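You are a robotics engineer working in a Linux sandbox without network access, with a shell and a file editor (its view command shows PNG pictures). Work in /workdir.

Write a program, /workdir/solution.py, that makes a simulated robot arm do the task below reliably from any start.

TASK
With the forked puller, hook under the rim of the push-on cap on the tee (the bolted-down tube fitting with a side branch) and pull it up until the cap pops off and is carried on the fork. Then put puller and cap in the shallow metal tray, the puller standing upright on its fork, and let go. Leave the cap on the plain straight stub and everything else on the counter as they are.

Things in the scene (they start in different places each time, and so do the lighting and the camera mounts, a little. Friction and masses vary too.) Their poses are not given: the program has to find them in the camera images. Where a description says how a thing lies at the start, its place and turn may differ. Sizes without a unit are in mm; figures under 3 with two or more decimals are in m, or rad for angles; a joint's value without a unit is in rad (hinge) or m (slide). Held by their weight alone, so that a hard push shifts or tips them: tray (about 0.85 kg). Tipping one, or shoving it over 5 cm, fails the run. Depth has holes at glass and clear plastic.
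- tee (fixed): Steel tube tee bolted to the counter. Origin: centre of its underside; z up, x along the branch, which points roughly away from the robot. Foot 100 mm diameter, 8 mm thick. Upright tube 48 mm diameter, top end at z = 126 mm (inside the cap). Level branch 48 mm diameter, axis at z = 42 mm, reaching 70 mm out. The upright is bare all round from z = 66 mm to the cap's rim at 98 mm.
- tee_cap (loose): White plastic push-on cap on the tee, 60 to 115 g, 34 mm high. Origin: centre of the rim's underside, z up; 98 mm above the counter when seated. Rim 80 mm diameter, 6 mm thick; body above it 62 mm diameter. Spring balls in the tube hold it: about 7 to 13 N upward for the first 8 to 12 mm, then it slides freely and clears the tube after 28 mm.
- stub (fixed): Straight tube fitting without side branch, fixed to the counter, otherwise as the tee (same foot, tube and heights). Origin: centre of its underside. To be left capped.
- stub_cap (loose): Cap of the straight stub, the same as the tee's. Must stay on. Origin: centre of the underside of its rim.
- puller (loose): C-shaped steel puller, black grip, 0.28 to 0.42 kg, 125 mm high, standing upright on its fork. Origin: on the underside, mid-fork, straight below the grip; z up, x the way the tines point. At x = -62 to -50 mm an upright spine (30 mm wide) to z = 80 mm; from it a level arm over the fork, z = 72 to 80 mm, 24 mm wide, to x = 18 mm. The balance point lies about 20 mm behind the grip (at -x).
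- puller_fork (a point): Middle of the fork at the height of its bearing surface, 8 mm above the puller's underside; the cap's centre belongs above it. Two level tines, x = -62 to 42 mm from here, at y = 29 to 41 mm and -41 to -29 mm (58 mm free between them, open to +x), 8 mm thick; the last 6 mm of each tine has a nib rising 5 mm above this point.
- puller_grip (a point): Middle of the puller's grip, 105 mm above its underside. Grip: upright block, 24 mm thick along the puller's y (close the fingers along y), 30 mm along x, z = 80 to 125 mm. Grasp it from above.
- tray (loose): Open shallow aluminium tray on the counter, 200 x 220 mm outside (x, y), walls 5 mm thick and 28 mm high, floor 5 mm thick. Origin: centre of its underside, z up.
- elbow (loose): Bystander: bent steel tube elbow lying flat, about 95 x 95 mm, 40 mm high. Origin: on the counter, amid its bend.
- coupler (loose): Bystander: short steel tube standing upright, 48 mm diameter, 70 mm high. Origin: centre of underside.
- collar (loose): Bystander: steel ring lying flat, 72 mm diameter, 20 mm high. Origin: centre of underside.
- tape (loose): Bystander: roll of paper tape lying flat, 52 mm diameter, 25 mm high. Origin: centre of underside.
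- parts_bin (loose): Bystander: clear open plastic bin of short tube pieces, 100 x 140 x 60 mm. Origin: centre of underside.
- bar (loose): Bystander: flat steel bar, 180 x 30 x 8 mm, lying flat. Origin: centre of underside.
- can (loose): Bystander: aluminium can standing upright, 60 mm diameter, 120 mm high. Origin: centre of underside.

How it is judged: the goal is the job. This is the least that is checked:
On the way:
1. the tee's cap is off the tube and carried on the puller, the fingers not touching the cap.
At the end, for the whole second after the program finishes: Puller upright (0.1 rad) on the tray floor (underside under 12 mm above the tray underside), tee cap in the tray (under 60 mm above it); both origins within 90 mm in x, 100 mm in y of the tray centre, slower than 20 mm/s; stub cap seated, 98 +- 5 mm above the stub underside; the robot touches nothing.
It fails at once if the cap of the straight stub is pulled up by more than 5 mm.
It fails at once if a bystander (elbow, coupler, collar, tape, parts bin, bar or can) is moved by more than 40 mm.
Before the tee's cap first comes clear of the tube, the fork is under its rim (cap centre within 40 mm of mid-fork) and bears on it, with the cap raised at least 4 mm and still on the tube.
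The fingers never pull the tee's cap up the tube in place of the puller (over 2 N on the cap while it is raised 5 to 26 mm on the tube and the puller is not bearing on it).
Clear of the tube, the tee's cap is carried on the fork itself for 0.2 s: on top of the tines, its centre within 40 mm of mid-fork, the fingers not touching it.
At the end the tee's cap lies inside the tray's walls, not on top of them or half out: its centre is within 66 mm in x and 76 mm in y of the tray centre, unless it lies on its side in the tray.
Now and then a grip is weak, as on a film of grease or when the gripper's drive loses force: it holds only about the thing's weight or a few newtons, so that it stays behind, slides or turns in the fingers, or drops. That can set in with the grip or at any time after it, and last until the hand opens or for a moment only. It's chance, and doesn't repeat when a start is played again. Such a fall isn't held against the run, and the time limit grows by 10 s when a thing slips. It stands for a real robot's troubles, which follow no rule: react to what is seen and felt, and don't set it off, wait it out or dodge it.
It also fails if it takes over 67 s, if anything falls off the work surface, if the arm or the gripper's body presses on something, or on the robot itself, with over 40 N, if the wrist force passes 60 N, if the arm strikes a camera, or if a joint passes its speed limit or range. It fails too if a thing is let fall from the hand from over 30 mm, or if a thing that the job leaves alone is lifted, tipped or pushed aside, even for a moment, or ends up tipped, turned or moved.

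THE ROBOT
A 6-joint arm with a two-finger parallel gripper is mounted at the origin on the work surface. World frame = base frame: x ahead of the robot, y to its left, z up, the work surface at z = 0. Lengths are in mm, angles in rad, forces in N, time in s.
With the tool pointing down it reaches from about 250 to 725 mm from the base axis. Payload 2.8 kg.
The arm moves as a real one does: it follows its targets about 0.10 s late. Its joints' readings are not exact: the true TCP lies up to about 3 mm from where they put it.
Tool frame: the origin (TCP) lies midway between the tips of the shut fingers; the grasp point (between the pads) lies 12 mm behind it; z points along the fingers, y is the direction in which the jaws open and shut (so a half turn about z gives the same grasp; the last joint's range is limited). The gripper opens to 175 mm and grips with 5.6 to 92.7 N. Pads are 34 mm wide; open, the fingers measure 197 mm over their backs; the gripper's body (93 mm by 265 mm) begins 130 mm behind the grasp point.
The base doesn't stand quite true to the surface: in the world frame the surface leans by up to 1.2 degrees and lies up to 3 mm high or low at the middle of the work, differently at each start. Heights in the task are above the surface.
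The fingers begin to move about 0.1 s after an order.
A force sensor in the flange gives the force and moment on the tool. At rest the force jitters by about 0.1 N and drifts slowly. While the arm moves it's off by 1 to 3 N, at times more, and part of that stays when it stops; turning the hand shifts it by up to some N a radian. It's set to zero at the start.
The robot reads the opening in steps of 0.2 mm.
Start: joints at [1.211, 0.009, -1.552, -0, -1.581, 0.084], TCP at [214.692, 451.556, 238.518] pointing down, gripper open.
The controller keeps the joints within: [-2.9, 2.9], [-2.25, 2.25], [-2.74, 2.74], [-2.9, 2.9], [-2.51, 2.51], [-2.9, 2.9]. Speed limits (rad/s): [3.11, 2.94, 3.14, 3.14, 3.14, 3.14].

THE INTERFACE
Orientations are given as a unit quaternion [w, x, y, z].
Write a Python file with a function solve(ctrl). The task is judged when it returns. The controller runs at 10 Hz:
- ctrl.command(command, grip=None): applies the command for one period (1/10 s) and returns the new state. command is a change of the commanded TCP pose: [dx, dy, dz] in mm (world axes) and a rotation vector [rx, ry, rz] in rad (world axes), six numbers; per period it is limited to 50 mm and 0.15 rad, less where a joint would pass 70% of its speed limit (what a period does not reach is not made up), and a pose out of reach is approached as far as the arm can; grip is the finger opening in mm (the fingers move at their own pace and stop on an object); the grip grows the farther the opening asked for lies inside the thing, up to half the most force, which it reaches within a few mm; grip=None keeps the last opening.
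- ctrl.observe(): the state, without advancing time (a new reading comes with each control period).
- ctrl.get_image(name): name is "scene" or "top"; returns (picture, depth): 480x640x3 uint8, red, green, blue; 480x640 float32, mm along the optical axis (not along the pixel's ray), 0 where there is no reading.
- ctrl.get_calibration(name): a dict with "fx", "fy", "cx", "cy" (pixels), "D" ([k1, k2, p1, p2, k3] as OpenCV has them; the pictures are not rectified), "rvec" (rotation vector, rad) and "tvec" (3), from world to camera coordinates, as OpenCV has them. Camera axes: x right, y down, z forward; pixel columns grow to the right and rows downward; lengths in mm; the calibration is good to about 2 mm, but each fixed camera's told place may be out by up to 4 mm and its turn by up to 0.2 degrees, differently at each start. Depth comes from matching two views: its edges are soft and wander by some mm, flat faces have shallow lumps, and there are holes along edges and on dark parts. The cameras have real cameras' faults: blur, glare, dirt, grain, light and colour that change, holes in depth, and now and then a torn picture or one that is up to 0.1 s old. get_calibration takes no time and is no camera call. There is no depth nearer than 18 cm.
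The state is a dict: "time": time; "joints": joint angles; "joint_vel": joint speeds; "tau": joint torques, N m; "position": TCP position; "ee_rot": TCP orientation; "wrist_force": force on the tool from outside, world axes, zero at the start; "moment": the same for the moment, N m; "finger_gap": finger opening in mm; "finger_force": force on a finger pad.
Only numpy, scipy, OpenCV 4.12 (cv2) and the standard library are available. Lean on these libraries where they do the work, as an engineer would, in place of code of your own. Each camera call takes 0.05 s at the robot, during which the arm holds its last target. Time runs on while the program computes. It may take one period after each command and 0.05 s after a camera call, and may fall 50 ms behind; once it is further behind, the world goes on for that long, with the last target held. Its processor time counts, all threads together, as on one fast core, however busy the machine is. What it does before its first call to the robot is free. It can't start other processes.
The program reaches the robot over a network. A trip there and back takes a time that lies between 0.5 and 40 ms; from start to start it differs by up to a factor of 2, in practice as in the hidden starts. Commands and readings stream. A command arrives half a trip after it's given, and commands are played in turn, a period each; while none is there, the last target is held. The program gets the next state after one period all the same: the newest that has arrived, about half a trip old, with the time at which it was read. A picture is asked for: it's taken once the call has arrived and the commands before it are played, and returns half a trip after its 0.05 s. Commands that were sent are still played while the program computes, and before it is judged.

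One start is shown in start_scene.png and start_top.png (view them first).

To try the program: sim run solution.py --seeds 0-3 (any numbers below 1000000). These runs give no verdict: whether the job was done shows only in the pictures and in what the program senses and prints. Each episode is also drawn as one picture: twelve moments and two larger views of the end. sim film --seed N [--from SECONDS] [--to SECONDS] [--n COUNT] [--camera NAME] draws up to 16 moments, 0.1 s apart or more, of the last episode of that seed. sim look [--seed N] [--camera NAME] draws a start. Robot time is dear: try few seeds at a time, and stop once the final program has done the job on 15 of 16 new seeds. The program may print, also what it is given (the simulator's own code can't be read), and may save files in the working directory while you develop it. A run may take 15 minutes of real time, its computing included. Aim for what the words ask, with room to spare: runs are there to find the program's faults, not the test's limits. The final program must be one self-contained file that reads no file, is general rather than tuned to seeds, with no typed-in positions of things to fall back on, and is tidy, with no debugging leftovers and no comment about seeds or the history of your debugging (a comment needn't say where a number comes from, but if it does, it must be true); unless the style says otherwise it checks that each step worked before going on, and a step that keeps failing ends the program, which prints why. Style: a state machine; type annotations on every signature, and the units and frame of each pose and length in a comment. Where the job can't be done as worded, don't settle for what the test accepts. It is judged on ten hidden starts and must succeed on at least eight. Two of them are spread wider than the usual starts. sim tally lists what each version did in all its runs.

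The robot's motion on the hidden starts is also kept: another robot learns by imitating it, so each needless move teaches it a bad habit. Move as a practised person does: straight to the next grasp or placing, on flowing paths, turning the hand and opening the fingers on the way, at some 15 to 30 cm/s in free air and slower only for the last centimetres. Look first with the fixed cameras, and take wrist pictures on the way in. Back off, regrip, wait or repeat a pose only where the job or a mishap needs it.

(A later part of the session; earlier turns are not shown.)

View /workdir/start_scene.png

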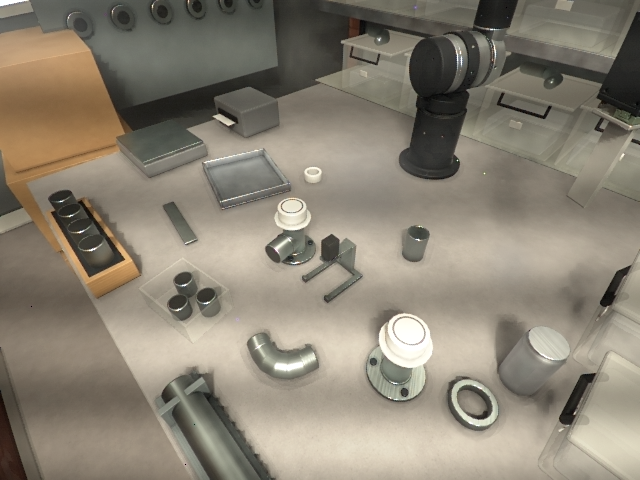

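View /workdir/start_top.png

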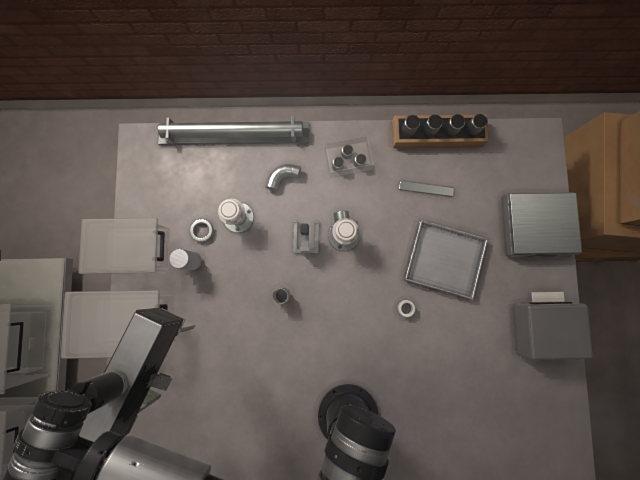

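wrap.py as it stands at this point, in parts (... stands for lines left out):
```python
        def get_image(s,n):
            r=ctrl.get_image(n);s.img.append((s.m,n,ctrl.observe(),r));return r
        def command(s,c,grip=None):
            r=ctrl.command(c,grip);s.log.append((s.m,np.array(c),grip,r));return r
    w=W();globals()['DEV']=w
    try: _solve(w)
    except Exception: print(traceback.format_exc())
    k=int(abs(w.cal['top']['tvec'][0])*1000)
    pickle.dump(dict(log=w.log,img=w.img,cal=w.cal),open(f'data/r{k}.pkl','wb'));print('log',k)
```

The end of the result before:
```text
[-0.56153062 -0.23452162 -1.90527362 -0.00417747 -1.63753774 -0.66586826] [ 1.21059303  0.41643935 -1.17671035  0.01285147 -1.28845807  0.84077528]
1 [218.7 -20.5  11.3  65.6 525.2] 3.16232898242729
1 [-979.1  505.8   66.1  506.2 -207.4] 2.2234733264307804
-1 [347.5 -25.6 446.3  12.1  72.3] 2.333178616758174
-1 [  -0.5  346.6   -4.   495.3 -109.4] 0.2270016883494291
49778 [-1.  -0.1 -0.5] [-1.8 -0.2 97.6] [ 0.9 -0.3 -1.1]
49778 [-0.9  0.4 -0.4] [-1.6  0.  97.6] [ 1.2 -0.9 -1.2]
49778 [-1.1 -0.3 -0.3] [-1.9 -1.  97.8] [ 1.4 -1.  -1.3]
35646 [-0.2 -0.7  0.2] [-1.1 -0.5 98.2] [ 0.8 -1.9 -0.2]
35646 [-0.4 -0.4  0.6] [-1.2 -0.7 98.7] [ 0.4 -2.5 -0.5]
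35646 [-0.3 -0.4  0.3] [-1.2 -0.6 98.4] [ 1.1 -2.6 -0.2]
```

```bash
cd /workdir; cat > solution.py <<'E'
"""Pull the cap off the tee with the forked puller and put both in the tray.

Units: mm, rad, N, s (moments in N m).
Frames: "world" is the robot's base frame. "counter" is the world frame leaned
and raised so that the work surface is z = 0; everything is in it unless a
comment says otherwise. A "frame" is a 4x4 matrix from a thing to the counter.
A "hand pose" is (x, y, z, unwrapped yaw, tilt about own x, tilt about own y).
"""
from __future__ import annotations

from collections import Counter
from dataclasses import dataclass
from enum import Enum, auto
from typing import Any, Callable, Sequence

import cv2
import numpy as np
from scipy import ndimage
from scipy.optimize import least_squares
from scipy.spatial import cKDTree
from scipy.spatial.transform import Rotation

Array = np.ndarray
Part = tuple[Sequence[float], "int | None"]
cv2.setNumThreads(1)


class Failure(Exception):
    """The job cannot go on; the message says why."""


# ------------------------------------------------------------------ geometry

def frame(position: Sequence[float] = (0.0, 0.0, 0.0), yaw: float = 0.0,
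          turn: Sequence[float] = (0.0, 0.0, 0.0)) -> Array:
    """Frame at position (mm), turned by the rotation vector, then about z by yaw (rad)."""
    c, s = np.cos(yaw), np.sin(yaw)
    out = np.eye(4)
    out[:3, :3] = np.array([[c, -s, 0], [s, c, 0], [0, 0, 1]]) @ cv2.Rodrigues(np.array(turn, float))[0]
    out[:3, 3] = position
    return out


def apply(pose: Array, points: Array) -> Array:
    """Points (mm) taken from the thing's frame to its parent's."""
    return points @ pose[:3, :3].T + pose[:3, 3]


def local(pose: Array, points: Array) -> Array:
    """Points (mm) taken from the parent's frame to the thing's."""
    return (points - pose[:3, 3]) @ pose[:3, :3]


def heading(pose: Array) -> float:
    """Direction (rad) of a frame's x axis seen from above."""
    return float(np.arctan2(pose[1, 0], pose[0, 0]))


def lean(pose: Array) -> float:
    """Angle (rad) between a frame's z axis and its parent's."""
    return float(np.arccos(np.clip(pose[2, 2], -1, 1)))


def wrap(angle: float) -> float:
    """The same angle (rad) in -pi..pi."""
    return (angle + np.pi) % (2 * np.pi) - np.pi


def plane_frame(plane: Array) -> Array:
    """World frame of the plane z = a x + b y + c (mm, world), plane = (a, b, c)."""
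    return frame((0, 0, plane[2]), turn=(plane[1], -plane[0], 0))


def thin(points: Array, spacing: float) -> Array:
    """One of the points (mm) from each cube of side spacing (mm)."""
    keys = np.floor(points / spacing) @ np.array([1.0, 4096.0, 4096.0 ** 2])
    return points[np.unique(keys, return_index=True)[1]]


class Shape:
    """A union of boxes and cylinders; mm, in the thing's own frame.

    A part is its bounds (x0, x1, y0, y1, z0, z1) and the index of its axis if
    it is a cylinder, None if it is a box.
    """

    def __init__(self, *parts: Part) -> None:
        bounds = np.array([p[0] for p in parts], float).reshape(-1, 3, 2)
        self.axes = [p[1] for p in parts]
        self.centres, self.halves = bounds.mean(2), np.ptp(bounds, axis=2) / 2
        self.low, self.high = bounds[:, :, 0].min(0), bounds[:, :, 1].max(0)
        self.skin, self.normals = self._sample()
        self.tree = cKDTree(self.skin)

    def distance(self, points: Array) -> Array:
        """Signed distance (mm) of points from the surface."""
        best = np.full(len(points), np.inf)
        for centre, half, axis in zip(self.centres, self.halves, self.axes):
            p = (points - centre).T
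            if axis is None:
                q = np.abs(p) - half[:, None]
            else:
                q = np.array([np.hypot(p[axis - 1], p[axis - 2]) - half[axis - 1],
                              np.abs(p[axis]) - half[axis]])
            best = np.minimum(best, np.sqrt((np.maximum(q, 0) ** 2).sum(0)) + np.minimum(q.max(0), 0))
        return best

    def bottom(self, pose: Array) -> float:
        """Height (mm) of the lowest point when the shape is at the frame."""
        return float(apply(pose, self.skin)[:, 2].min())

    def _sample(self) -> tuple[Array, Array]:
        """Surface points, about 5 mm apart, and their outward normals."""
        points = np.mgrid[tuple(slice(a - 1, b + 2, 2.0) for a, b in zip(self.low, self.high))]
        points = points.reshape(3, -1).T
        points = points[np.abs(self.distance(points)) <= 1.0]
        normals = np.stack([self.distance(points + e) - self.distance(points - e)
                            for e in 0.3 * np.eye(3)], 1)
        normals /= np.linalg.norm(normals, axis=1, keepdims=True) + 1e-9
        points = points - normals * self.distance(points)[:, None]
        keep = np.unique(np.c_[np.floor(points / 5), np.round(normals)], axis=0, return_index=True)[1]
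        return points[keep], normals[keep]


def disc(diameter: float, z0: float, z1: float) -> Part:
    """A cylinder about the thing's z axis (mm)."""
    r = diameter / 2
    return (-r, r, -r, r, z0, z1), 2


def cap_parts(z: float) -> tuple[Part, Part]:
    """A cap with the underside of its rim at height z (mm)."""
    return disc(80, z, z + 6), disc(62, z, z + 34)


# Sizes from the task; mm, each in the thing's own frame.
RIM_Z = 98.0       # underside of a seated cap, on its fitting
TUBE_TOP = 126.0   # upper end of a fitting's tube
FORK_Z = 8.0       # bearing surface of the puller's tines
ARM_Z = 72.0       # underside of the puller's arm
TRAY_FLOOR = 5.0   # top of the tray's floor
TUBE_PARTS = (disc(100, 0, 8), disc(48, 0, TUBE_TOP))
PULLER_PARTS = (((-62, 42, 29, 41, 0, 8), None), ((-62, 42, -41, -29, 0, 8), None),
                ((36, 42, 29, 41, 0, 13), None), ((36, 42, -41, -29, 0, 13), None),
                ((-62, -50, -41, 41, 0, 8), None), ((-62, -50, -15, 15, 0, 80), None),
                ((-62, 18, -12, 12, 72, 80), None), ((-15, 15, -12, 12, 80, 125), None))
PULLER = Shape(*PULLER_PARTS)
LOADED_PULLER = Shape(*PULLER_PARTS, *cap_parts(FORK_Z))
CAP = Shape(*cap_parts(0))
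FITTING = Shape(*TUBE_PARTS, *cap_parts(RIM_Z))
BARE_TEE = Shape(*TUBE_PARTS, ((0, 70, -24, 24, 18, 66), 0))
BRANCH = Shape(((35, 70, -24, 24, 18, 66), 0))
CAN = Shape(disc(60, 0, 120))
TRAY = Shape(((-100, 100, -110, 110, 0, 5), None),
             ((-100, -95, -110, 110, 0, 28), None), ((95, 100, -110, 110, 0, 28), None),
             ((-100, 100, -110, -105, 0, 28), None), ((-100, 100, 105, 110, 0, 28), None))


# ---------------------------------------------------------------- perception

CELL = 4.0                              # mm, side of a height-map cell
MAP_ORIGIN = np.array([100.0, -620.0])  # mm, counter: corner of the mapped area
MAP_SIZE = (185, 310)                   # cells along x and y, covering the reach ahead of the robot
CELL_XY = MAP_ORIGIN + (np.dstack(np.indices(MAP_SIZE)) + 0.5) * CELL  # mm, centre of each cell


class Camera:
    """A fixed depth camera and its last picture."""

    def __init__(self, ctrl: Any, name: str) -> None:
        self.ctrl, self.name = ctrl, name
        cal = ctrl.get_calibration(name)
        self.matrix = np.array([[cal["fx"], 0, cal["cx"]], [0, cal["fy"], cal["cy"]], [0, 0, 1]])
        self.distortion = np.asarray(cal["D"], float)
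        self.mount = np.linalg.inv(frame(cal["tvec"], turn=cal["rvec"]))  # the camera in the world
        self.pose = self.mount  # the camera in the counter frame, once it is levelled
        pixels = np.mgrid[:480, :640][::-1].reshape(2, -1).T.astype(np.float32)
        rays = cv2.undistortPoints(pixels[:, None], self.matrix, self.distortion)[:, 0]
        self.rays = np.c_[rays, np.ones(len(rays))].astype(np.float32)
        self.depth = np.zeros((480, 640), np.float32)  # mm along the optical axis
        self.points = np.zeros((0, 3))                 # mm, counter

    def shoot(self, count: int) -> None:
        """Take the median of count depth pictures and turn it into points."""
        pictures = [self.ctrl.get_image(self.name)[1] for _ in range(count)]
        self.depth = depth = np.sort(pictures, axis=0)[count // 2] if count > 1 else pictures[0]
        kernel = np.ones((3, 3), np.uint8)
        spread = cv2.dilate(depth, kernel) - cv2.erode(np.where(depth > 0, depth, 1e4), kernel)
        solid = ((depth > 0) & (depth < 1600) & (spread < 45)).ravel()
        self.points = apply(self.pose.astype(np.float32), self.rays[solid] * depth.ravel()[solid, None])

    def level(self) -> Array:
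        """Look, and make the surface seen z = 0. Returns it as z = a x + b y + c (mm, world)."""
        self.pose = self.mount
        self.shoot(3)
        p = self.points[::7]
        p = p[(np.abs(p[:, 0] - 450) < 280) & (np.abs(p[:, 1]) < 450) & (np.abs(p[:, 2]) < 25)]
        if len(p) < 500:
            raise Failure(f"the {self.name} camera does not see the counter")
        terms, near = np.c_[p[:, :2], np.ones(len(p))], np.ones(len(p), bool)
        for band in (10, 6, 4, 4, 4):
            plane = np.linalg.lstsq(terms[near], p[near, 2], rcond=None)[0]
            near = np.abs(terms @ plane - p[:, 2]) < band
        self.correct(np.linalg.inv(plane_frame(plane)))
        return plane

    def correct(self, change: Array) -> None:
        """Move the camera, and the points it saw, by the frame change."""
        self.pose = change @ self.pose
        self.points = apply(change, self.points)

    def votes(self, shape: Shape, poses: Array) -> Array:
        """Counts, for each frame, of the shape's skin points: facing, seen, seen through."""
        to_camera = np.linalg.inv(self.pose) @ poses
        turn = to_camera[:, :3, :3].transpose(0, 2, 1)
        p = shape.skin @ turn + to_camera[:, None, :3, 3]
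        facing = np.einsum("nij,nij->ni", shape.normals @ turn, p) < -0.3 * p[..., 2]
        x, y = p[..., 0] / p[..., 2], p[..., 1] / p[..., 2]
        r2 = x * x + y * y
        gain = 1 + r2 * (self.distortion[0] + r2 * self.distortion[1])
        u = np.clip(self.matrix[0, 0] * x * gain + self.matrix[0, 2] + 0.5, 0, 639).astype(int)
        v = np.clip(self.matrix[1, 1] * y * gain + self.matrix[1, 2] + 0.5, 0, 479).astype(int)
        beyond = self.depth[v, u] - p[..., 2]
        return np.array([facing, facing & (np.abs(beyond) < 9), facing & (beyond > 15)]).sum(2)


def agreement(cameras: Sequence[Camera], shape: Shape, poses: Sequence[Array]) -> Array:
    """For each frame: share of the facing skin that is seen, less the share seen through.

    A camera from which the shape is hidden has little say.
    """
    facing, seen, through = np.stack([c.votes(shape, np.array(poses)) for c in cameras], 1)
    weight = seen + through + 1
    return (weight * (seen - through) / np.maximum(facing, 1)).sum(0) / weight.sum(0)


def raised_points(cameras: Sequence[Camera], above: float = 6.0) -> Array:
    """All points (mm) of the cameras that stand more than above (mm) over the counter."""
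    return np.vstack([c.points[(c.points[:, 2] > above) & (c.points[:, 2] < 300)] for c in cameras])


def around(points: Array, centre: Array, reach: float) -> Array:
    """The points within reach of centre in x and y (all mm)."""
    return points[(np.abs(points[:, 0] - centre[0]) < reach) & (np.abs(points[:, 1] - centre[1]) < reach)]


def without(points: Array, shape: Shape, pose: Array, band: float) -> Array:
    """The points (mm) farther than band (mm) from the shape at the frame."""
    return points[shape.distance(local(pose, points)) > band]


def refine(points: Array, shape: Shape, pose: Array, free: Sequence[int],
           bands: Sequence[float] = (12.0, 6.0)) -> Array:
    """Fit the shape's frame to the points within each of the bands (mm) of it in turn.

    free lists which of (x, y, z, rx, ry, rz), the shape's own axes, may change.
    """
    points = around(points, pose[:3, 3], np.linalg.norm(np.maximum(-shape.low, shape.high)) + bands[0])
    for band in bands:
        own = local(pose, points)
        own = own[shape.distance(own) < band]
        if len(own) < 20:
            break
        pose = pose @ best_shift(own[::len(own) // 700 + 1], shape, free)
    return pose


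def best_shift(points: Array, shape: Shape, free: Sequence[int]) -> Array:
    """The small change of frame that lays the shape on the points (mm, the shape's frame)."""
    middle = points.mean(0)
    zero = 10.0  # the unknowns are offset so that the solver's relative steps are of a useful size

    def shift(values: Array) -> Array:
        change = np.zeros(6)
        change[list(free)] = values - zero
        return frame(middle + change[:3], turn=change[3:] / 50) @ frame(-middle)

    def misfit(values: Array) -> Array:
        return shape.distance(local(shift(values), points))

    return shift(least_squares(misfit, np.full(len(free), zero), loss="cauchy", f_scale=2.5,
                               diff_step=0.02, xtol=2e-3, ftol=1e-4, max_nfev=12).x)


def search(cameras: Sequence[Camera], points: Array, shape: Shape, turns: Array) -> Array | None:
    """Find a shape lying anyhow among the points (mm): ICP from many places and turns (n x 3 x 3)."""
    points = thin(points, 5)
    if len(points) < 30:
        return None
    tree = cKDTree(points)
    crowds = sorted(tree.query_ball_point(thin(points, 35), 45), key=len, reverse=True)
    places: list[Array] = []
    for crowd in crowds:
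        place = points[crowd].mean(0)
        if len(crowd) > 20 and len(places) < 8 and all(np.linalg.norm(place - p) > 20 for p in places):
            places.append(place)
    poses = []
    for place in places:
        near = points[tree.query_ball_point(place, 0.6 * np.linalg.norm(shape.high - shape.low))]
        near = near[::len(near) // 50 + 1]
        turn, origin = turns, place - turns @ shape.skin.mean(0)
        for scale in np.geomspace(30, 5, 10):
            gaps, index = shape.tree.query((near - origin[:, None]) @ turn, eps=0.5)
            weight = (1 + (gaps[..., None] / scale) ** 2) ** -2
            weight /= weight.sum(1, keepdims=True)
            skin = shape.skin[index]
            near_mid, skin_mid = (weight * near).sum(1), (weight * skin).sum(1)
            u, _, vt = np.linalg.svd((weight * (near - near_mid[:, None])).transpose(0, 2, 1) @ skin)
            u[:, :, 2] *= np.linalg.det(u @ vt)[:, None]
            turn = u @ vt
            origin = near_mid - np.einsum("nij,nj->ni", turn, skin_mid)
        for i in np.argsort(np.minimum(gaps, 10).sum(1))[:8]:
            poses.append(frame(origin[i]))
            poses[-1][:3, :3] = turn[i]
    if not poses:
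        return None

    def merit(pose: Array) -> float:
        on_skin = np.abs(shape.distance(local(pose, points))) < 4
        return on_skin.sum() * (agreement(cameras, shape, [pose])[0] + 0.1) * (shape.bottom(pose) > -12)

    poses = [refine(points, shape, p, range(6)) for p in sorted(poses, key=merit)[-4:]]
    best = max(poses, key=merit)
    return best if merit(best) > 12 and agreement(cameras, shape, [best])[0] > 0.15 else None


def turns_of(tilts: Sequence[Sequence[float]], count: int) -> Array:
    """Rotation matrices: each tilt (rotation vector, rad) at count headings."""
    return np.array([frame(yaw=2 * np.pi * i / count, turn=t)[:3, :3] for t in tilts for i in range(count)])


PULLER_TURNS = np.vstack([turns_of([(0, 0, 0)], 12),
                          turns_of([(1.8, 0, 0), (-1.8, 0, 0), (0, 1.8, 0), (0, -1.6, 0)], 6)])
CAP_TURNS = np.vstack([turns_of([(0, 0, 0), (np.pi, 0, 0)], 1), turns_of([(0, 1.8, 0)], 6)])


def height_map(points: Array) -> Array:
    """Highest point (mm) over each cell, leaving out what is high up, such as the arm."""
    cells = ((points[:, :2] - MAP_ORIGIN) // CELL).astype(int)
    keep = (cells >= 0).all(1) & (cells < MAP_SIZE).all(1) & (points[:, 2] < 200)
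    heights = np.zeros(MAP_SIZE, np.float32)
    np.maximum.at(heights, tuple(cells[keep].T), points[keep, 2].astype(np.float32))
    return heights


def tall_spots(heights: Array) -> list[Array]:
    """x, y (mm) of the small things whose top is about as high as a cap or the grip."""
    labels, count = ndimage.label(ndimage.binary_closing(heights > 112), np.ones((3, 3)))
    patches = [labels == index for index in range(1, count + 1)]
    return [CELL_XY[p].mean(0) for p in patches if 8 <= p.sum() <= 500 and np.median(heights[p]) < 145]


def best_heading(cameras: Sequence[Camera], shape: Shape, position: Array) -> tuple[float, Array]:
    """Agreement and frame of the shape's best turn about the vertical through position (mm)."""
    poses = [frame(position, yaw) for yaw in np.arange(48) * np.pi / 24]
    scores = agreement(cameras, shape, poses)
    return float(scores.max()), poses[int(scores.argmax())]


def find_tray(points: Array) -> Array:
    """The tray's frame: a rectangle of low walls round a flat floor."""
    heights = height_map(points)
    evidence = np.where(heights > 40, -0.3, (heights > 13) * 1.0).astype(np.float32)
    clutter = 2 * ndimage.uniform_filter((heights > 40).astype(np.float32), 25)
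    offsets = np.dstack(np.mgrid[-40:41, -40:41]) * CELL
    score, pose = -np.inf, np.eye(4)
    for yaw in np.arange(36) * np.pi / 36:
        outside = (np.abs(offsets @ frame(yaw=yaw)[:2, :2]) - TRAY.high[:2] + 2.5).max(2)
        wall, floor = np.abs(outside) < 5, outside < -15
        kernel = (wall / wall.sum() - 1.5 * floor / floor.sum()).astype(np.float32)
        scores = cv2.filter2D(evidence, -1, kernel, borderType=cv2.BORDER_CONSTANT) - clutter
        if scores.max() > score:
            score, pose = scores.max(), frame((*CELL_XY.reshape(-1, 2)[scores.argmax()], 0), yaw)
    if score < 0.35:
        raise Failure("no tray in sight")
    return refine(points[points[:, 2] > 13], TRAY, pose, (0, 1, 5))


@dataclass
class Layout:
    """What the first look found."""
    counter: Array  # frame of the counter in the world
    tee: Array      # frames in the counter; the tee's x runs along its branch
    puller: Array
    tray: Array
    others: Array   # mm, points of everything else that stands on the counter
    room: Array     # mm, for each cell the distance to anything that is not bare counter


def survey(cameras: Sequence[Camera]) -> Layout:
    """Find the counter and the things of the job, and register the cameras to one another."""
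    counter = plane_frame(np.mean([camera.level() for camera in cameras], axis=0))
    fittings, pullers = [], []
    for spot in tall_spots(height_map(raised_points(cameras))):
        pose = frame((*spot, 0))
        as_fitting, as_can = (agreement(cameras, s, [pose])[0] for s in (FITTING, CAN))
        as_puller, turned = best_heading(cameras, PULLER, pose[:3, 3])
        if as_fitting > max(as_can, as_puller, 0.25):
            fittings.append((as_fitting, pose))
        elif as_puller > max(as_can, 0.25):
            pullers.append((as_puller, turned))
    if len(fittings) < 2 or not pullers:
        raise Failure(f"saw {len(fittings)} capped fittings and {len(pullers)} pullers")
    fittings = sorted(fittings, key=lambda f: -f[0])[:2]

    seen = np.array([[refine(raised_points([c], 12), FITTING, pose, (0, 1))[:3, 3]
                      for _, pose in fittings] for c in cameras])
    places = seen.mean(0)
    for camera, own in zip(cameras, seen):
        camera.correct(frame((places - own).mean(0)))
    (plain, _), (branched, tee) = sorted((best_heading(cameras, BRANCH, p) for p in places),
                                         key=lambda b: b[0])
    if branched < plain + 0.3:
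        raise Failure("cannot tell the tee from the stub")

    points = raised_points(cameras)
    tee = frame(tee[:3, 3], heading(refine(points, BARE_TEE, tee, (0, 1, 5), (8.0,))))
    puller = refine(points, PULLER, max(pullers, key=lambda p: p[0])[1], (0, 1, 5))
    tray = find_tray(points)
    points = without(thin(points[points[:, 2] < 200], 3), PULLER, puller, 15)
    seen_bare = height_map(np.vstack([c.points[np.abs(c.points[:, 2]) < 4] for c in cameras]) + (0, 0, 5)) > 0
    taken = ndimage.binary_opening(~seen_bare, np.ones((3, 3))) | (height_map(points) > 12)
    others = without(without(points, FITTING, tee, 12), BARE_TEE, tee, 12)
    return Layout(counter, tee, puller, tray, others[others[:, 2] > 8],
                  ndimage.distance_transform_edt(~taken) * CELL)


# -------------------------------------------------------------------- motion

PERIOD = 0.1          # s
FAST = 280.0          # mm/s in free air
ACCELERATION = 600.0  # mm/s^2
TURN_LENGTH = 190.0   # mm of path that one rad of turning counts as
WRIST_RANGE = 2.72    # rad, the last joint's range less a margin
REACH = (290.0, 690.0)  # mm from the base axis, with a margin
# The hand frame has its origin between the pads, z up the fingers and y along the jaws.
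TOOL_IN_HAND = frame((0, 0, -12), turn=(np.pi, 0, 0))


def hand_frame(pose: Array) -> Array:
    """Frame of a hand pose."""
    return frame(pose[:3], pose[3], (pose[4], pose[5], 0))


def hand_pose(hand: Array, near_yaw: float) -> Array:
    """Hand pose of a frame, with the yaw (rad) unwrapped to lie nearest to near_yaw."""
    yaw = np.arctan2(hand[1, 0] - hand[0, 1], hand[0, 0] + hand[1, 1])
    tilt = Rotation.from_matrix((frame(yaw=-yaw) @ hand)[:3, :3]).as_rotvec()
    return np.array([*hand[:3, 3], near_yaw + wrap(yaw - near_yaw), *tilt[:2]])


def wrist_yaw(position: Array) -> float:
    """Yaw (rad) of the hand over position (mm) when the last joint is at zero."""
    return float(np.arctan2(position[1], position[0]) + 42 / np.hypot(position[0], position[1]))


def pose_for(hand: Array) -> Array:
    """Hand pose of a frame, with the last joint as near to zero as can be."""
    return hand_pose(hand, wrist_yaw(hand[:3, 3]))


def wrist_allows(pose: Array) -> bool:
    """Whether the last joint can take the hand pose."""
    return abs(pose[3] - wrist_yaw(pose)) < WRIST_RANGE


def raised(pose: Array, rise: float) -> Array:
    """The hand pose rise mm higher."""
    return pose + np.array([0, 0, rise, 0, 0, 0])


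@dataclass
class Waypoint:
    pose: Array          # hand pose
    speed: float = FAST  # mm/s on the way to it
    blend: float = 0.0   # mm before and after it over which the corner is rounded


def rounded_path(corners: Array, waypoints: Sequence[Waypoint]) -> tuple[Array, Array]:
    """Points about 1 mm apart along the start and waypoints in corners, and their speed limits (mm/s)."""
    path, limits = [corners[0]], [waypoints[0].speed]

    def extend(control: Array, end: Array, first: float, last: float) -> None:
        length = np.linalg.norm(control - path[-1]) + np.linalg.norm(end - control)
        if length > 0.01:
            t = np.linspace(0, 1, int(length) + 4)[1:, None]
            path.extend((1 - t) ** 2 * path[-1] + 2 * t * (1 - t) * control + t * t * end)
            limits.extend(first + t[:, 0] * (last - first))

    def towards(corner: Array, other: Array, blend: float, share: float) -> Array:
        return corner + (other - corner) * min(share, blend / (np.linalg.norm(other - corner) + 1e-9))

    for i, waypoint in enumerate(waypoints, 1):
        blend = waypoint.blend if i < len(waypoints) else 0.0
        entry = towards(corners[i], path[-1], blend, 1.0)
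        extend((path[-1] + entry) / 2, entry, waypoint.speed, waypoint.speed)
        if blend:
            leave = towards(corners[i], corners[i + 1], blend, 0.5 if waypoints[i].blend else 1.0)
            extend(corners[i], leave, waypoint.speed, waypoints[i].speed)
    return np.array(path), np.array(limits)


def trajectory(start: Array, waypoints: Sequence[Waypoint], first: float, last: float) -> Array:
    """Hand poses, one a period, along the rounded path; first and last are the end speeds (mm/s)."""
    scale = np.array([1, 1, 1, TURN_LENGTH, TURN_LENGTH, TURN_LENGTH])
    points, speed = rounded_path(np.array([start] + [w.pose for w in waypoints]) * scale, waypoints)
    if len(points) < 3:
        return np.array([waypoints[-1].pose])
    steps = np.diff(points, axis=0)
    lengths = np.linalg.norm(steps, axis=1) + 1e-9
    bend = np.linalg.norm(np.diff(steps / lengths[:, None], axis=0), axis=1) / lengths[1:]
    speed[1:-1] = np.minimum(speed[1:-1], np.sqrt(1.5 * ACCELERATION / (bend + 1e-9)))
    speed[0], speed[-1] = min(first, speed[0]), last
    for i, length in enumerate(lengths):
        speed[i + 1] = min(speed[i + 1], np.sqrt(speed[i] ** 2 + 2 * ACCELERATION * length))
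    for i in reversed(range(len(lengths))):
        speed[i] = min(speed[i], np.sqrt(speed[i + 1] ** 2 + 2 * ACCELERATION * lengths[i]))
    times = np.r_[0, np.cumsum(2 * lengths / (speed[:-1] + speed[1:]))]
    ticks = np.linspace(0, times[-1], int(np.ceil(times[-1] / PERIOD)) + 1)[1:]
    return np.stack([np.interp(ticks, times, column) for column in points.T], 1) / scale


def highest_under(obstacles: Array, pose: Array, box: Array) -> float:
    """Height (mm) of the highest obstacle point in box (low and high x, y; mm, the hand's level frame)."""
    p = local(frame((pose[0], pose[1], 0), pose[3]), around(obstacles, pose, 150))
    return float(p[((p[:, :2] > box[0]) & (p[:, :2] < box[1])).all(1), 2].max(initial=0))


def route(start: Array, goal: Array, load: Array, obstacles: Array,
          lift: float, drop: float) -> list[Waypoint]:
    """The two corners of the lowest up, across and down path that clears the obstacles (mm).

    load: points (mm, hand frame) of what the hand sweeps along; lift, drop: the
    least rise from start and descent to goal (mm).
    """
    beside, over = 15.0, 28.0  # mm of clearance
    lowest = 76.0              # mm: the clear plastic bin is not seen in depth
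    box = np.array([load[:, :2].min(0) - beside, load[:, :2].max(0) + beside])
    share = np.linspace(0, 1, 30)
    need = np.array([max(highest_under(obstacles, start + s * (goal - start), box) + over, lowest)
                     for s in share]) - load[:, 2].min()
    firsts = max(need[0], start[2] + lift) + np.arange(0, 150, 5.0)
    lasts = np.maximum(((need[1:] - np.outer(firsts, 1 - share[1:])) / share[1:]).max(1), goal[2] + drop)
    best = int(np.argmin(firsts + lasts + 0.3 * np.maximum(firsts, lasts)))
    return [Waypoint(raised(start, firsts[best] - start[2]), FAST, 45),
            Waypoint(raised(goal, lasts[best] - goal[2]), FAST, 45)]


class Arm:
    """Streams hand poses, given in the counter frame, to the controller."""

    def __init__(self, ctrl: Any, counter: Array) -> None:
        self.ctrl, self.counter = ctrl, counter
        self.state = ctrl.observe()
        self.pose = pose_for(self.hand())  # the commanded hand pose
        self.speed = 0.0                   # mm/s at the end of the last move

    def hand(self) -> Array:
        """The measured frame of the hand."""
        tool = frame(self.state["position"])
        tool[:3, :3] = Rotation.from_quat(np.roll(self.state["ee_rot"], -1)).as_matrix()
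        return np.linalg.inv(self.counter) @ tool @ np.linalg.inv(TOOL_IN_HAND)

    @property
    def force(self) -> Array:
        """Force on the tool from outside (N, counter axes), with the sensor's offset."""
        return np.asarray(self.state["wrist_force"]) @ self.counter[:3, :3]

    @property
    def moment(self) -> Array:
        """Moment on the tool about the flange (N m, counter axes), with the sensor's offset."""
        return np.asarray(self.state["moment"]) @ self.counter[:3, :3]

    @property
    def gap(self) -> float:
        """Finger opening (mm)."""
        return float(self.state["finger_gap"])

    def step(self, pose: Array, grip: float | None = None) -> None:
        """Command the hand pose, and the opening (mm), for one period."""
        old, new = (self.counter @ hand_frame(p) @ TOOL_IN_HAND for p in (self.pose, pose))
        turn = Rotation.from_matrix(new[:3, :3] @ old[:3, :3].T).as_rotvec()
        self.state = self.ctrl.command(np.r_[new[:3, 3] - old[:3, 3], turn], grip)
        self.pose = pose

    def follow(self, waypoints: Sequence[Waypoint], grip: float | None = None,
               stop: Callable[[], bool] | None = None, end_speed: float = 0.0,
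               nudge: Callable[[], Array] | None = None) -> bool:
        """Run through the waypoints; False if stop() ended the move.

        nudge() gives, each period, an offset (hand pose) to add to the path.
        """
        poses, self.speed = trajectory(self.pose, waypoints, self.speed, end_speed), 0.0
        for pose in poses:
            self.step(pose + nudge() if nudge else pose, grip)
            if stop and stop():
                return False
        self.speed = end_speed
        return True

    def settle(self) -> None:
        """Hold the target until the arm has caught up with it."""
        self.speed = 0.0
        for _ in range(4):
            self.step(self.pose)
            if np.abs(self.state["joint_vel"]).max() < 0.04:
                return

    def yield_to_contact(self) -> None:
        """Stop pressing: make the place where the hand is its target."""
        self.step(hand_pose(self.hand(), self.pose[3]))

    def set_fingers(self, opening: float) -> None:
        """Move the fingers towards the opening (mm) until they stop."""
        for period in range(12):
            before = self.gap
            self.step(self.pose, opening)
            if period >= 2 and (abs(self.gap - before) < 0.5 or abs(self.gap - opening) < 8
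                                or self.state["finger_force"] > 40):
                return


# ------------------------------------------------------------------- the job

GRASP_Z = 101.0     # mm, puller frame: a little below the grip's middle, for more pad on it
GRIP_WIDTH = 24.0   # mm
OPEN = 56.0         # mm, finger opening round the puller's grip
SHUT = 10.0         # mm, opening asked for to hold
CAP_OPEN = 108.0    # mm, finger opening round a loose cap
HOOK_Z = 77.0       # mm, puller's underside as it goes in: midway between branch and rim
STAND_OFF = 100.0   # mm from mid-fork to the tube's axis before hooking
HOOK_DEPTH = 2.0    # mm that mid-fork goes past the axis: the cap then sits between nibs and spine
CLEAR_Z = 134.0     # mm, puller's underside at the end of the pull
FLANGE_LEVER = 0.39  # m from the force sensor down to the tines
SLID = 7.0          # mm the puller may move in the fingers before it counts as a slip
TURNED = 0.12       # rad, likewise
LOOK_SPEED = 50.0   # mm/s while a picture is taken on the way
MAX_VISITS = 5      # of one state, before the job is given up


class State(Enum):
    SURVEY = auto()     # find everything with the fixed cameras
    GRASP = auto()      # take the puller by its grip
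    BRING = auto()      # carry it to the tee and see how it lies in the fingers
    HOOK = auto()       # slide the fork under the rim
    PULL = auto()       # pull the cap off the tube
    DELIVER = auto()    # stand the puller in the tray
    SET_ASIDE = auto()  # stand a slipping puller on the counter
    HANG = auto()       # rest a slipping puller by its arm on the tee's cap
    FETCH_CAP = auto()  # bring a fallen cap to the tray
    REVIEW = auto()     # let go, see where puller and cap are, decide what is left to do
    DONE = auto()


def fingers(opening: float) -> Array:
    """Corners (mm, hand frame) of the fingertips at the opening (mm)."""
    return np.array([(x, y * (opening / 2 + 11), -12) for x in (-17, 17) for y in (-1, 1)])


class Job:
    """The state machine: each state's method does its step, checks it and returns the next state."""

    layout: Layout
    arm: Arm
    others: cKDTree   # of layout.others
    puller: Array     # frame of the puller where it was last seen or let go
    cap: Array        # frame of the tee's cap, likewise
    held: Array       # frame of the puller in the hand frame
    hook: Array       # frame on the counter at the tube's axis, x the way the fork goes in

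    def __init__(self, ctrl: Any) -> None:
        self.ctrl = ctrl
        self.scene = Camera(ctrl, "scene")
        self.cameras = [Camera(ctrl, "top"), self.scene]
        self.cap_on_tee = True
        self.cap_on_fork = False
        self.grasped = np.eye(4)  # self.held as it was when the fingers closed

    def run(self) -> None:
        steps = {State.SURVEY: self.look_round, State.GRASP: self.grasp, State.BRING: self.bring,
                 State.HOOK: self.hook_under, State.PULL: self.pull, State.DELIVER: self.deliver,
                 State.SET_ASIDE: self.set_aside, State.HANG: self.hang,
                 State.FETCH_CAP: self.fetch_cap, State.REVIEW: self.review}
        state, visits = State.SURVEY, Counter()
        while state is not State.DONE:
            visits[state] += 1
            if visits[state] > MAX_VISITS and state is not State.REVIEW:
                raise Failure(f"step {state.name} keeps failing")
            state = steps[state]()

    def report(self, message: str, state: State) -> State:
        """Say what went wrong and pass on the state that deals with it."""
        print(f"{self.ctrl.observe()['time']:.1f} s: {message}; next {state.name}")
        return state

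    # -- what is known

    def lost(self) -> bool:
        """Whether the puller's grip has left the fingers."""
        return self.arm.gap < GRIP_WIDTH - 5

    def slipped(self) -> bool:
        """Whether the puller has been seen to slide or turn in the fingers."""
        change = np.linalg.inv(self.grasped) @ self.held
        return lean(change) > TURNED or apply(change, np.array([0, 0, GRASP_Z]))[2] < GRASP_Z - SLID

    def carried(self) -> Array:
        """Frame of the held puller at the commanded hand pose."""
        return hand_frame(self.arm.pose) @ self.held

    def pose_with_puller(self, puller: Array) -> Array:
        """The hand pose that puts the held puller at the frame."""
        return pose_for(puller @ np.linalg.inv(self.held))

    def hook_pose(self, along: float, z: float) -> Array:
        """The hand pose with mid-fork along mm past the tube's axis and the underside at z (mm)."""
        return self.pose_with_puller(self.hook @ frame((along, 0, z)))

    def obstacles(self, *loose: tuple[Shape, Array]) -> Array:
        """Points (mm) to keep clear of: the surroundings, the tee, and the shapes at their frames."""
        things = [(BARE_TEE, self.layout.tee), *loose]
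        if not self.cap_on_fork:
            things.append((CAP, self.cap))
        return thin(np.vstack([self.layout.others] + [apply(pose, s.skin) for s, pose in things]), 6)

    def engaged(self) -> bool:
        """Whether the puller's tines reach under the rim of the cap on the tee."""
        x, y, _ = local(self.puller, self.cap[:3, 3])
        return self.cap_on_tee and -20 < x < 78 and abs(y) < 18

    def in_tray(self, position: Array, margin: float) -> bool:
        """Whether position (mm) lies over the tray's floor, margin mm inside its edge."""
        return bool((np.abs(local(self.layout.tray, position)[:2]) < TRAY.high[:2] - margin).all())

    def fresh_points(self, points: Array) -> Array:
        """The points (mm) that belong neither to the hand nor to what was there at the start."""
        x, y, z = local(self.arm.hand(), points).T
        is_hand = (z > 110) | ((z > -18) & (np.abs(x) < 26) & (np.abs(y) < self.arm.gap / 2 + 22))
        points = without(points[~is_hand], BARE_TEE, self.layout.tee, 7)
        return points[np.isinf(self.others.query(points, distance_upper_bound=8)[0])]

    def sight_held(self, shape: Shape, pictures: int) -> Array:
        """Look at the puller in the fingers. Returns its frame in the hand frame."""
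        self.scene.shoot(pictures)
        self.arm.state = self.ctrl.observe()
        hand = self.arm.hand()
        hand[:3, 3] += (self.arm.pose[:3] - hand[:3, 3]) / 2  # the arm catches up meanwhile
        slips = [hand @ frame((0, 0, -slide), turn=(0, pitch, 0)) @ self.grasped
                 for slide in (0, 8, 16, 24) for pitch in np.arange(-4, 5) * 0.12]
        scores = agreement([self.scene], shape, slips + [hand @ self.held])
        pose = slips[int(scores[:-1].argmax())] if scores.max() > scores[-1] + 0.1 else hand @ self.held
        points = self.fresh_points(around(raised_points([self.scene], 15), hand[:3, 3], 110))
        if self.cap_on_tee and shape is PULLER:
            points = without(points, CAP, self.cap, 8)
        straight = refine(points, shape, pose, (0, 1, 2))
        pitched = refine(points, shape, straight, (0, 1, 2, 4), (8.0,))
        return np.linalg.inv(hand) @ (pitched if lean(np.linalg.inv(straight) @ pitched) > 0.05 else straight)

    def check_for_slip(self) -> None:
        """Look on the way, and take over the puller's place in the fingers if it has slipped."""
        before, self.held = self.held, self.sight_held(LOADED_PULLER if self.cap_on_fork else PULLER, 1)
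        if not self.slipped():
            self.held = before

    # -- plans

    def plan_grasp(self) -> Array:
        """Choose the hand pose for the grasp and, with it, the way the fork will go in."""
        grasps = [pose_for(self.puller @ frame((0, 0, GRASP_Z), half)) for half in (0, np.pi)]
        tee = self.layout.tee
        if self.engaged() or not self.cap_on_tee:
            self.hook = frame(tee[:3, 3], heading(self.puller))
            return min(grasps, key=lambda g: abs(g[3] - self.arm.pose[3]) + 10 * (not wrist_allows(g)))
        lane = np.array([[PULLER.low[0] - STAND_OFF - 12, -55], [PULLER.high[0] + 12, 55]])
        obstacles = around(self.layout.others, tee[:3, 3], 200)
        options = []
        for askew in np.arange(-16, 17) * 0.1:
            hook = tee @ frame(yaw=askew)
            p = local(hook, obstacles)
            height = p[((p[:, :2] > lane[0]) & (p[:, :2] < lane[1])).all(1), 2].max(initial=0)
            for grasp, half in zip(grasps, (0, np.pi)):
                ends = [pose_for(hook @ frame((x, 0, 0), half)) for x in (-STAND_OFF, 0)]
                if (all(map(wrist_allows, [grasp] + ends)) and abs(ends[0][3] - ends[1][3]) < 1
                        and np.hypot(*ends[0][:2]) > REACH[0] - 20):
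                    turning = abs(ends[0][3] - grasp[3]) + 0.5 * abs(grasp[3] - self.arm.pose[3])
                    crowding = 4 * (height > HOOK_Z - 15) + 100 * (height > HOOK_Z + 3)
                    options.append((turning + 3 * abs(askew) + crowding, grasp, hook))
        cost, grasp, self.hook = min(options, key=lambda o: o[0], default=(np.inf, None, None))
        if cost > 100:
            raise Failure("no free way in for the fork")
        return grasp

    def level_pose(self, place: Array) -> Array:
        """Hand pose, turned as little as may be, with the fork's footprint centred over place (mm)."""
        middle = wrist_yaw(place)
        yaw = np.clip(self.arm.pose[3], middle - WRIST_RANGE + 0.1, middle + WRIST_RANGE - 0.1)
        footprint = frame(yaw=yaw) @ self.grasped @ frame((-10, 0, 0))
        return np.array([*(place - footprint[:3, 3]), yaw, 0, 0])

    # -- moves that several states share

    def carry_to(self, goal: Array, drop: float, end_speed: float) -> bool:
        """Carry the puller to the hand pose, ending with drop mm or more of descent; False if it is lost."""
        corners = route(self.arm.pose, goal, apply(self.held, PULLER.skin), self.obstacles(), 15, drop)
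        return self.arm.follow(corners + [Waypoint(goal, 180)], stop=self.lost, end_speed=end_speed)

    def lower_until_borne(self, expected: Array, lowest: float) -> None:
        """Go down to the hand pose where contact is expected, and on till the load is borne.

        lowest is the least height (mm) of the hand.
        """
        unloaded = self.arm.force[2]
        doubt = 10.0 if self.slipped() else 5.0  # mm

        def borne() -> bool:
            return self.arm.force[2] > unloaded + 5.5 or self.lost()

        slow = raised(expected, min(doubt, self.arm.pose[2] - expected[2]))
        self.arm.follow([Waypoint(slow, 110), Waypoint(raised(expected, lowest - expected[2]), 14)], stop=borne)
        self.arm.yield_to_contact()

    def stand_puller(self, place: Array) -> State:
        """Carry the puller over place (mm, on the surface that is to bear it) and stand it there."""
        goal = self.level_pose(place)
        sag = goal[2] - place[2] + PULLER.bottom(hand_frame(goal * (0, 0, 0, 1, 1, 1)) @ self.held)
        if not self.carry_to(raised(goal, 45 - sag), 20, LOOK_SPEED):
            return self.report("the puller fell on the way", State.REVIEW)
        self.check_for_slip()
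        touch = raised(goal, place[2] - PULLER.bottom(hand_frame(goal) @ self.held))
        self.lower_until_borne(touch, min(goal[2], touch[2]) - 7)
        self.puller = frame((*self.carried()[:2, 3], place[2]), heading(self.carried()))
        if self.cap_on_fork:
            self.cap = self.puller @ frame((0, 0, FORK_Z))
        return State.REVIEW

    def sideways_give(self) -> Callable[[], Array]:
        """An offset (hand pose) that grows away from the tube whenever a tine presses on it."""
        rest, shift = self.arm.moment, 0.0

        def offset() -> Array:
            nonlocal shift
            push = (self.arm.moment - rest) @ self.hook[:3, 0] / FLANGE_LEVER  # N along the hook's y
            if abs(push) > 0.9:
                shift = float(np.clip(shift + np.sign(push) * min(1.0 + 0.3 * abs(push), 2.5), -12, 12))
            return np.r_[shift * self.hook[:3, 1], 0, 0, 0]

        return offset

    # -- states

    def look_round(self) -> State:
        try:
            self.layout = survey(self.cameras)
        except Failure as trouble:
            return self.report(str(trouble), State.SURVEY)
        self.arm = Arm(self.ctrl, self.layout.counter)
        self.others = cKDTree(self.layout.others)
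        self.puller, self.cap = self.layout.puller, self.layout.tee @ frame((0, 0, RIM_Z))
        return State.GRASP

    def grasp(self) -> State:
        if lean(self.puller) > 0.7:
            raise Failure("the puller has fallen over and cannot be taken by its grip from above")
        goal = self.plan_grasp()
        above = hand_pose(hand_frame(goal) @ frame((0, 0, 45)), goal[3])
        obstacles = self.obstacles((PULLER, self.puller))
        _, corner = route(self.arm.pose, above, fingers(OPEN), obstacles, 0, 25)
        if not self.reach(corner, [Waypoint(above, 200, 10), Waypoint(goal, 130)], OPEN):
            return self.report("the fingers struck something", State.REVIEW)
        self.arm.set_fingers(SHUT)
        if abs(self.arm.gap - GRIP_WIDTH) > 4:
            return self.report(f"the fingers closed to {self.arm.gap:.0f} mm", State.REVIEW)
        seen = np.linalg.inv(self.arm.hand()) @ self.puller
        self.held = self.grasped = frame((0, 0, seen[2, 3]), np.pi * (seen[0, 0] < 0))
        if not self.cap_on_tee:
            return State.DELIVER
        return State.HOOK if self.engaged() else State.BRING

    def reach(self, corner: Waypoint, descent: Sequence[Waypoint], opening: float) -> bool:
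        """Take the empty hand over the corner and down; False if it strikes something on the way."""
        free = self.arm.force[2]
        arrived = self.arm.follow([corner, *descent], opening, lambda: self.arm.force[2] > free + 12)
        if not arrived:
            self.arm.yield_to_contact()
        return arrived

    def bring(self) -> State:
        if not self.carry_to(self.hook_pose(-STAND_OFF, HOOK_Z), 0, 0):
            return self.report("the puller left the fingers", State.REVIEW)
        self.arm.settle()
        self.held = self.sight_held(PULLER, 2)
        if self.slipped():
            return self.report("the puller slipped in the fingers", State.SET_ASIDE)
        return State.HOOK

    def hook_under(self) -> State:
        start = local(self.hook, self.carried()[:3, 3])[0]
        rest = self.arm.force

        def blocked() -> bool:
            return self.lost() or np.linalg.norm(self.arm.force - rest) > 12

        mouth = max(start, -55.0)  # mm: the tine tips are about to pass the tube
        path = [Waypoint(self.hook_pose(mouth, HOOK_Z), 130, 5), Waypoint(self.hook_pose(HOOK_DEPTH, HOOK_Z), 70)]
        if self.carried()[2, 3] < HOOK_Z - 30:
            path.insert(0, Waypoint(self.hook_pose(min(start, -64.0), self.carried()[2, 3] + 4), 60, 4))
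            path[1] = Waypoint(self.hook_pose(min(start, -64.0), HOOK_Z), 100, 5)
        if self.arm.follow(path, stop=blocked, nudge=self.sideways_give()):
            return State.PULL
        if self.lost():
            return self.report("the puller left the fingers", State.REVIEW)
        return self.back_out("the fork struck something")

    def back_out(self, why: str) -> State:
        """Draw the fork back from the tube and line it up afresh."""
        self.arm.yield_to_contact()
        back = np.r_[self.hook[:3, 0], 0, 0, 0] * (STAND_OFF + local(self.hook, self.carried()[:3, 3])[0])
        self.arm.follow([Waypoint(self.arm.pose - back, 100)], stop=self.lost)
        return self.report(why, State.BRING)

    def pull(self) -> State:
        start, rest = self.arm.pose, self.arm.force[2]
        pulls = []  # N

        def stuck() -> bool:
            pulls.append(rest - self.arm.force[2])
            return self.lost() or pulls[-1] > 30

        popped = RIM_Z - FORK_Z + 18  # mm, puller's underside when the spring balls have let go
        path = [Waypoint(raised(start, popped - HOOK_Z), 45), Waypoint(raised(start, CLEAR_Z - HOOK_Z), 110)]
        finished = self.arm.follow(path, stop=stuck, end_speed=LOOK_SPEED, nudge=self.sideways_give())
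        if self.lost():
            return self.report("the puller slid out of the fingers", State.REVIEW)
        if not finished:
            return self.report(f"the cap holds against {pulls[-1]:.0f} N", State.HANG)
        self.cap_on_fork = True
        self.check_for_slip()
        on_fork, seated = agreement([self.scene], CAP, [self.carried() @ frame((0, 0, FORK_Z)), self.cap])
        print('pull', max(pulls), on_fork, seated)
        if self.carried()[2, 3] + FORK_Z < TUBE_TOP - 2:
            self.cap_on_fork = False
            return self.report("the puller slid in the fingers, the cap is still on the tube", State.HANG)
        if seated > on_fork:
            self.cap_on_fork = False
            return self.back_out("the fork missed the rim")
        self.cap_on_tee = False
        return State.DELIVER

    def deliver(self) -> State:
        return self.stand_puller(apply(self.layout.tray, np.array([0, 0, TRAY_FLOOR])))

    def set_aside(self) -> State:
        radius = np.linalg.norm(CELL_XY, axis=2)
        usable = (self.layout.room > 85) & (radius > REACH[0] + 40) & (radius < REACH[1] - 40)
        places = CELL_XY[usable] if usable.any() else self.layout.puller[None, :2, 3]
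        nearest = places[np.argmin(np.linalg.norm(places - self.arm.pose[:2], axis=1))]
        return self.stand_puller(np.array([*nearest, 0]))

    def hang(self) -> State:
        hanging = RIM_Z + CAP.high[2] - ARM_Z  # mm, the puller's underside
        touch = raised(self.arm.pose, hanging - self.carried()[2, 3])
        self.lower_until_borne(raised(touch, 8), touch[2] - 5)
        self.puller = self.carried()
        return State.REVIEW

    def fetch_cap(self) -> State:
        centre = apply(self.cap, np.array([0, 0, CAP.high[2] / 2]))
        centre[2] = max(centre[2] + 4, CAP.bottom(self.cap) + 20, 20)
        obstacles = thin(np.vstack([self.layout.others, apply(self.layout.tee, BARE_TEE.skin),
                                    apply(self.puller, PULLER.skin)]), 6)
        reach = fingers(CAP_OPEN)[:, :2].max(0) + 5

        def awkwardness(pose: Array) -> float:
            blocked = max(0.0, highest_under(obstacles, pose, np.array([-reach, reach])) - centre[2] + 16)
            across_axis = abs(hand_frame(pose)[:3, 1] @ self.cap[:3, 2])
            return blocked + 30 * across_axis + abs(pose[3] - self.arm.pose[3])

        goal = min((np.array([*centre, wrist_yaw(centre) + turn, 0, 0]) for turn in np.arange(-16, 17) * 0.1),
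                   key=awkwardness)
        corners = route(self.arm.pose, goal, fingers(CAP_OPEN), obstacles, 0, 70)
        if not self.reach(corners[0], [corners[1], Waypoint(raised(goal, 40), 200), Waypoint(goal, 60)], CAP_OPEN):
            return self.report("the fingers struck something", State.REVIEW)
        self.arm.set_fingers(SHUT)
        if self.arm.gap < 25:
            return self.report("the fingers missed the cap", State.REVIEW)

        held = np.linalg.inv(hand_frame(goal)) @ self.cap
        load = np.vstack([apply(held, CAP.skin), fingers(self.arm.gap)])
        place = np.array([*self.cap_place(), TRAY_FLOOR - load[:, 2].min(), 0, 0, 0])
        along = heading(self.layout.tray)  # the jaws open along the tray's y
        place[3] = along + np.pi * np.round((wrist_yaw(place) - along) / np.pi)
        path = route(goal, place, load, obstacles, 15, 60) + [Waypoint(raised(place, 25), 180)]
        if not self.arm.follow(path, stop=lambda: self.arm.gap < 25, end_speed=LOOK_SPEED):
            return self.report("the cap fell on the way", State.REVIEW)
        self.lower_until_borne(place, place[2] - 6)
        self.cap = hand_frame(self.arm.pose) @ held
        return State.REVIEW

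    def cap_place(self) -> Array:
        """x, y (mm) in the tray for the loose cap, at the end away from the puller."""
        side = np.sign(local(self.layout.tray, self.puller[:3, 3])[0]) or 1.0
        return apply(self.layout.tray, np.array([-48 * side, 0, 0]))[:2]

    def review(self) -> State:
        self.let_go()
        for attempt in range(3):
            if attempt:
                self.stand_back()
            if self.locate():
                break
        else:
            raise Failure("cannot find the puller and the cap")
        puller_done = (lean(self.puller) < 0.1 and self.puller[2, 3] < TRAY_FLOOR + 7
                       and self.in_tray(self.puller[:3, 3], 30))
        cap_done = self.in_tray(self.cap[:3, 3], 36) and self.cap[2, 3] < 55
        print('review', self.puller[:3,3], heading(self.puller), lean(self.puller), self.cap[:3,3], lean(self.cap), self.cap_on_tee, self.cap_on_fork)
        if puller_done and cap_done:
            return State.DONE
        return State.FETCH_CAP if puller_done and not self.cap_on_tee and not self.cap_on_fork else State.GRASP

    def let_go(self) -> None:
        """Open the fingers and draw them up out of the way."""
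        opening = max(OPEN, min(self.arm.gap + 20, CAP_OPEN))
        self.arm.set_fingers(opening)
        up = hand_pose(hand_frame(self.arm.pose) @ frame((0, 0, 70)), self.arm.pose[3])
        up[2] = min(max(up[2], 175.0), max(self.arm.pose[2], 260.0))
        self.arm.follow([Waypoint(up)])
        self.arm.settle()

    def stand_back(self) -> None:
        """Swing the arm aside so that it hides nothing from the cameras."""
        azimuth = np.arctan2(self.arm.pose[1], self.arm.pose[0])
        azimuth += 0.6 if azimuth < 0.4 else -0.6
        goal = np.array([380 * np.cos(azimuth), 380 * np.sin(azimuth), 260, 0, 0, 0])
        goal[3] = wrist_yaw(goal)
        self.arm.follow([Waypoint(raised(self.arm.pose, 260 - self.arm.pose[2]), FAST, 40), Waypoint(goal)])
        self.arm.settle()

    def locate(self) -> bool:
        """Find the puller and the cap, first where they were left; False if either is not seen."""
        for camera in self.cameras:
            camera.shoot(3)
        points = raised_points(self.cameras, 9)
        tray = self.layout.tray = refine(points[points[:, 2] > 13], TRAY, self.layout.tray, (0, 1, 5))
        mapped = ((points[:, :2] > MAP_ORIGIN) & (points[:, :2] < CELL_XY[-1, -1])).all(1)
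        points = self.fresh_points(thin(points[mapped & (points[:, 2] < 195)], 3))
        points = without(points[np.hypot(points[:, 0], points[:, 1]) > 200], TRAY, tray, 7)

        def find(shape: Shape, guess: Array, turns: Array, among: Array) -> Array | None:
            pose = refine(among, shape, guess, range(6))
            print('find', agreement(self.cameras, shape, [pose])[0])
            if agreement(self.cameras, shape, [pose])[0] > 0.4:
                return pose
            pose = search(self.cameras, among, shape, turns)
            print('search', None if pose is None else agreement(self.cameras, shape, [pose])[0])
            return pose

        cap = find(CAP, self.cap, CAP_TURNS, points)
        if cap is None:
            return False
        puller = find(PULLER, self.puller, PULLER_TURNS, without(points, CAP, cap, 6))
        if puller is None:
            return False
        self.cap = cap
        self.puller = frame(puller[:3, 3], heading(puller)) if lean(puller) < 0.08 else puller
        x, y, z = local(self.layout.tee, cap[:3, 3])
        self.cap_on_tee = np.hypot(x, y) < 15 and RIM_Z - 10 < z < TUBE_TOP + 6
        x, y, z = local(puller, apply(cap, np.array([0, 0, CAP.high[2] / 2])))
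        self.cap_on_fork = not self.cap_on_tee and -25 < x < 25 and abs(y) < 16 and 15 < z < 45
        return True


def solve(ctrl: Any) -> None:
    try:
        Job(ctrl).run()
    except Failure as trouble:
        print(f"Giving up: {trouble}")
E
cat > mk.sh <<'E'
cat solution.py > dev.py
cat >> dev.py <<'F'

np.set_printoptions(precision=1,suppress=True)
def _mk(n):
    f=getattr(Job,n)
    def g(self):
        DEV.mark(n);DEV.job=self;DEV.t0=DEV.observe()['time'];DEV.seq.append('%s@%.1f'%(n,DEV.t0));return f(self)
    setattr(Job,n,g)
for _n in 'look_round grasp bring hook_under pull deliver set_aside hang fetch_cap review'.split(): _mk(_n)
_sh=Job.sight_held
def _s(self,*a):
    r=_sh(self,*a);c=np.linalg.inv(self.grasped)@r
    print(' sight',apply(c,np.array([0,0,GRASP_Z]))-(0,0,GRASP_Z),'lean %.2f'%lean(c),'agr %.2f'%agreement([self.scene],a[0],[self.arm.hand()@r])[0]);return r
Job.sight_held=_s
F
[ -n "$1" ] && cat $1 >> dev.py
cat wrap.py >> dev.py
E
python3 - <<'E'
s=open('/workdir/wrap.py').read()
s=s.replace("s.cal={}","s.cal={};s.seq=[]").replace("print('log',k)","print('log',k,' '.join(w.seq))")
s=s.replace("r=ctrl.command(c,grip);","grip=globals().get('FAULT',lambda s,g:g)(s,grip);r=ctrl.command(c,grip);")
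open('/workdir/wrap.py','w').write(s)
E
sh mk.sh; sim run dev.py --seeds 2-7
```

```text
seed 2: ran (1.88 s, 0.27 s of it while the program computed)
  peaks (forces smoothed over 0.04 s; joint_speed as a share of its limit): {'wrist_N': 0.03, 'joint_speed': 0.0}
  printed:
    Giving up: no free way in for the fork
    log 82492 look_round@0.0 grasp@0.6
seed 3: ran (1.92 s, 0.31 s of it while the program computed)
  peaks (forces smoothed over 0.04 s; joint_speed as a share of its limit): {'wrist_N': 0.03, 'joint_speed': 0.0}
  printed:
    Giving up: no free way in for the fork
    log 44522 look_round@0.0 grasp@0.6
seed 4: ran (1.98 s, 0.38 s of it while the program computed)
  peaks (forces smoothed over 0.04 s; joint_speed as a share of its limit): {'wrist_N': 0.02, 'joint_speed': 0.0}
  printed:
    Giving up: no free way in for the fork
    log 60312 look_round@0.1 grasp@0.7
seed 5: ran (2.07 s, 0.46 s of it while the program computed)
  peaks (forces smoothed over 0.04 s; joint_speed as a share of its limit): {'wrist_N': 0.04, 'joint_speed': 0.0}
  printed:
    Giving up: no free way in for the fork
    log 49230 look_round@0.1 grasp@0.8
seed 6: ran (2.1 s, 0.49 s of it while the program computed)
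  peaks (forces smoothed over 0.04 s; joint_speed as a share of its limit): {'wrist_N': 0.02, 'joint_speed': 0.0}
  printed:
    Giving up: no free way in for the fork
    log 36733 look_round@0.1 grasp@0.8
seed 7: ran (2.13 s, 0.52 s of it while the program computed)
  peaks (forces smoothed over 0.04 s; joint_speed as a share of its limit): {'wrist_N': 0.04, 'joint_speed': 0.0}
  printed:
    Giving up: no free way in for the fork
    log 59724 look_round@0.1 grasp@0.8
6 run
```

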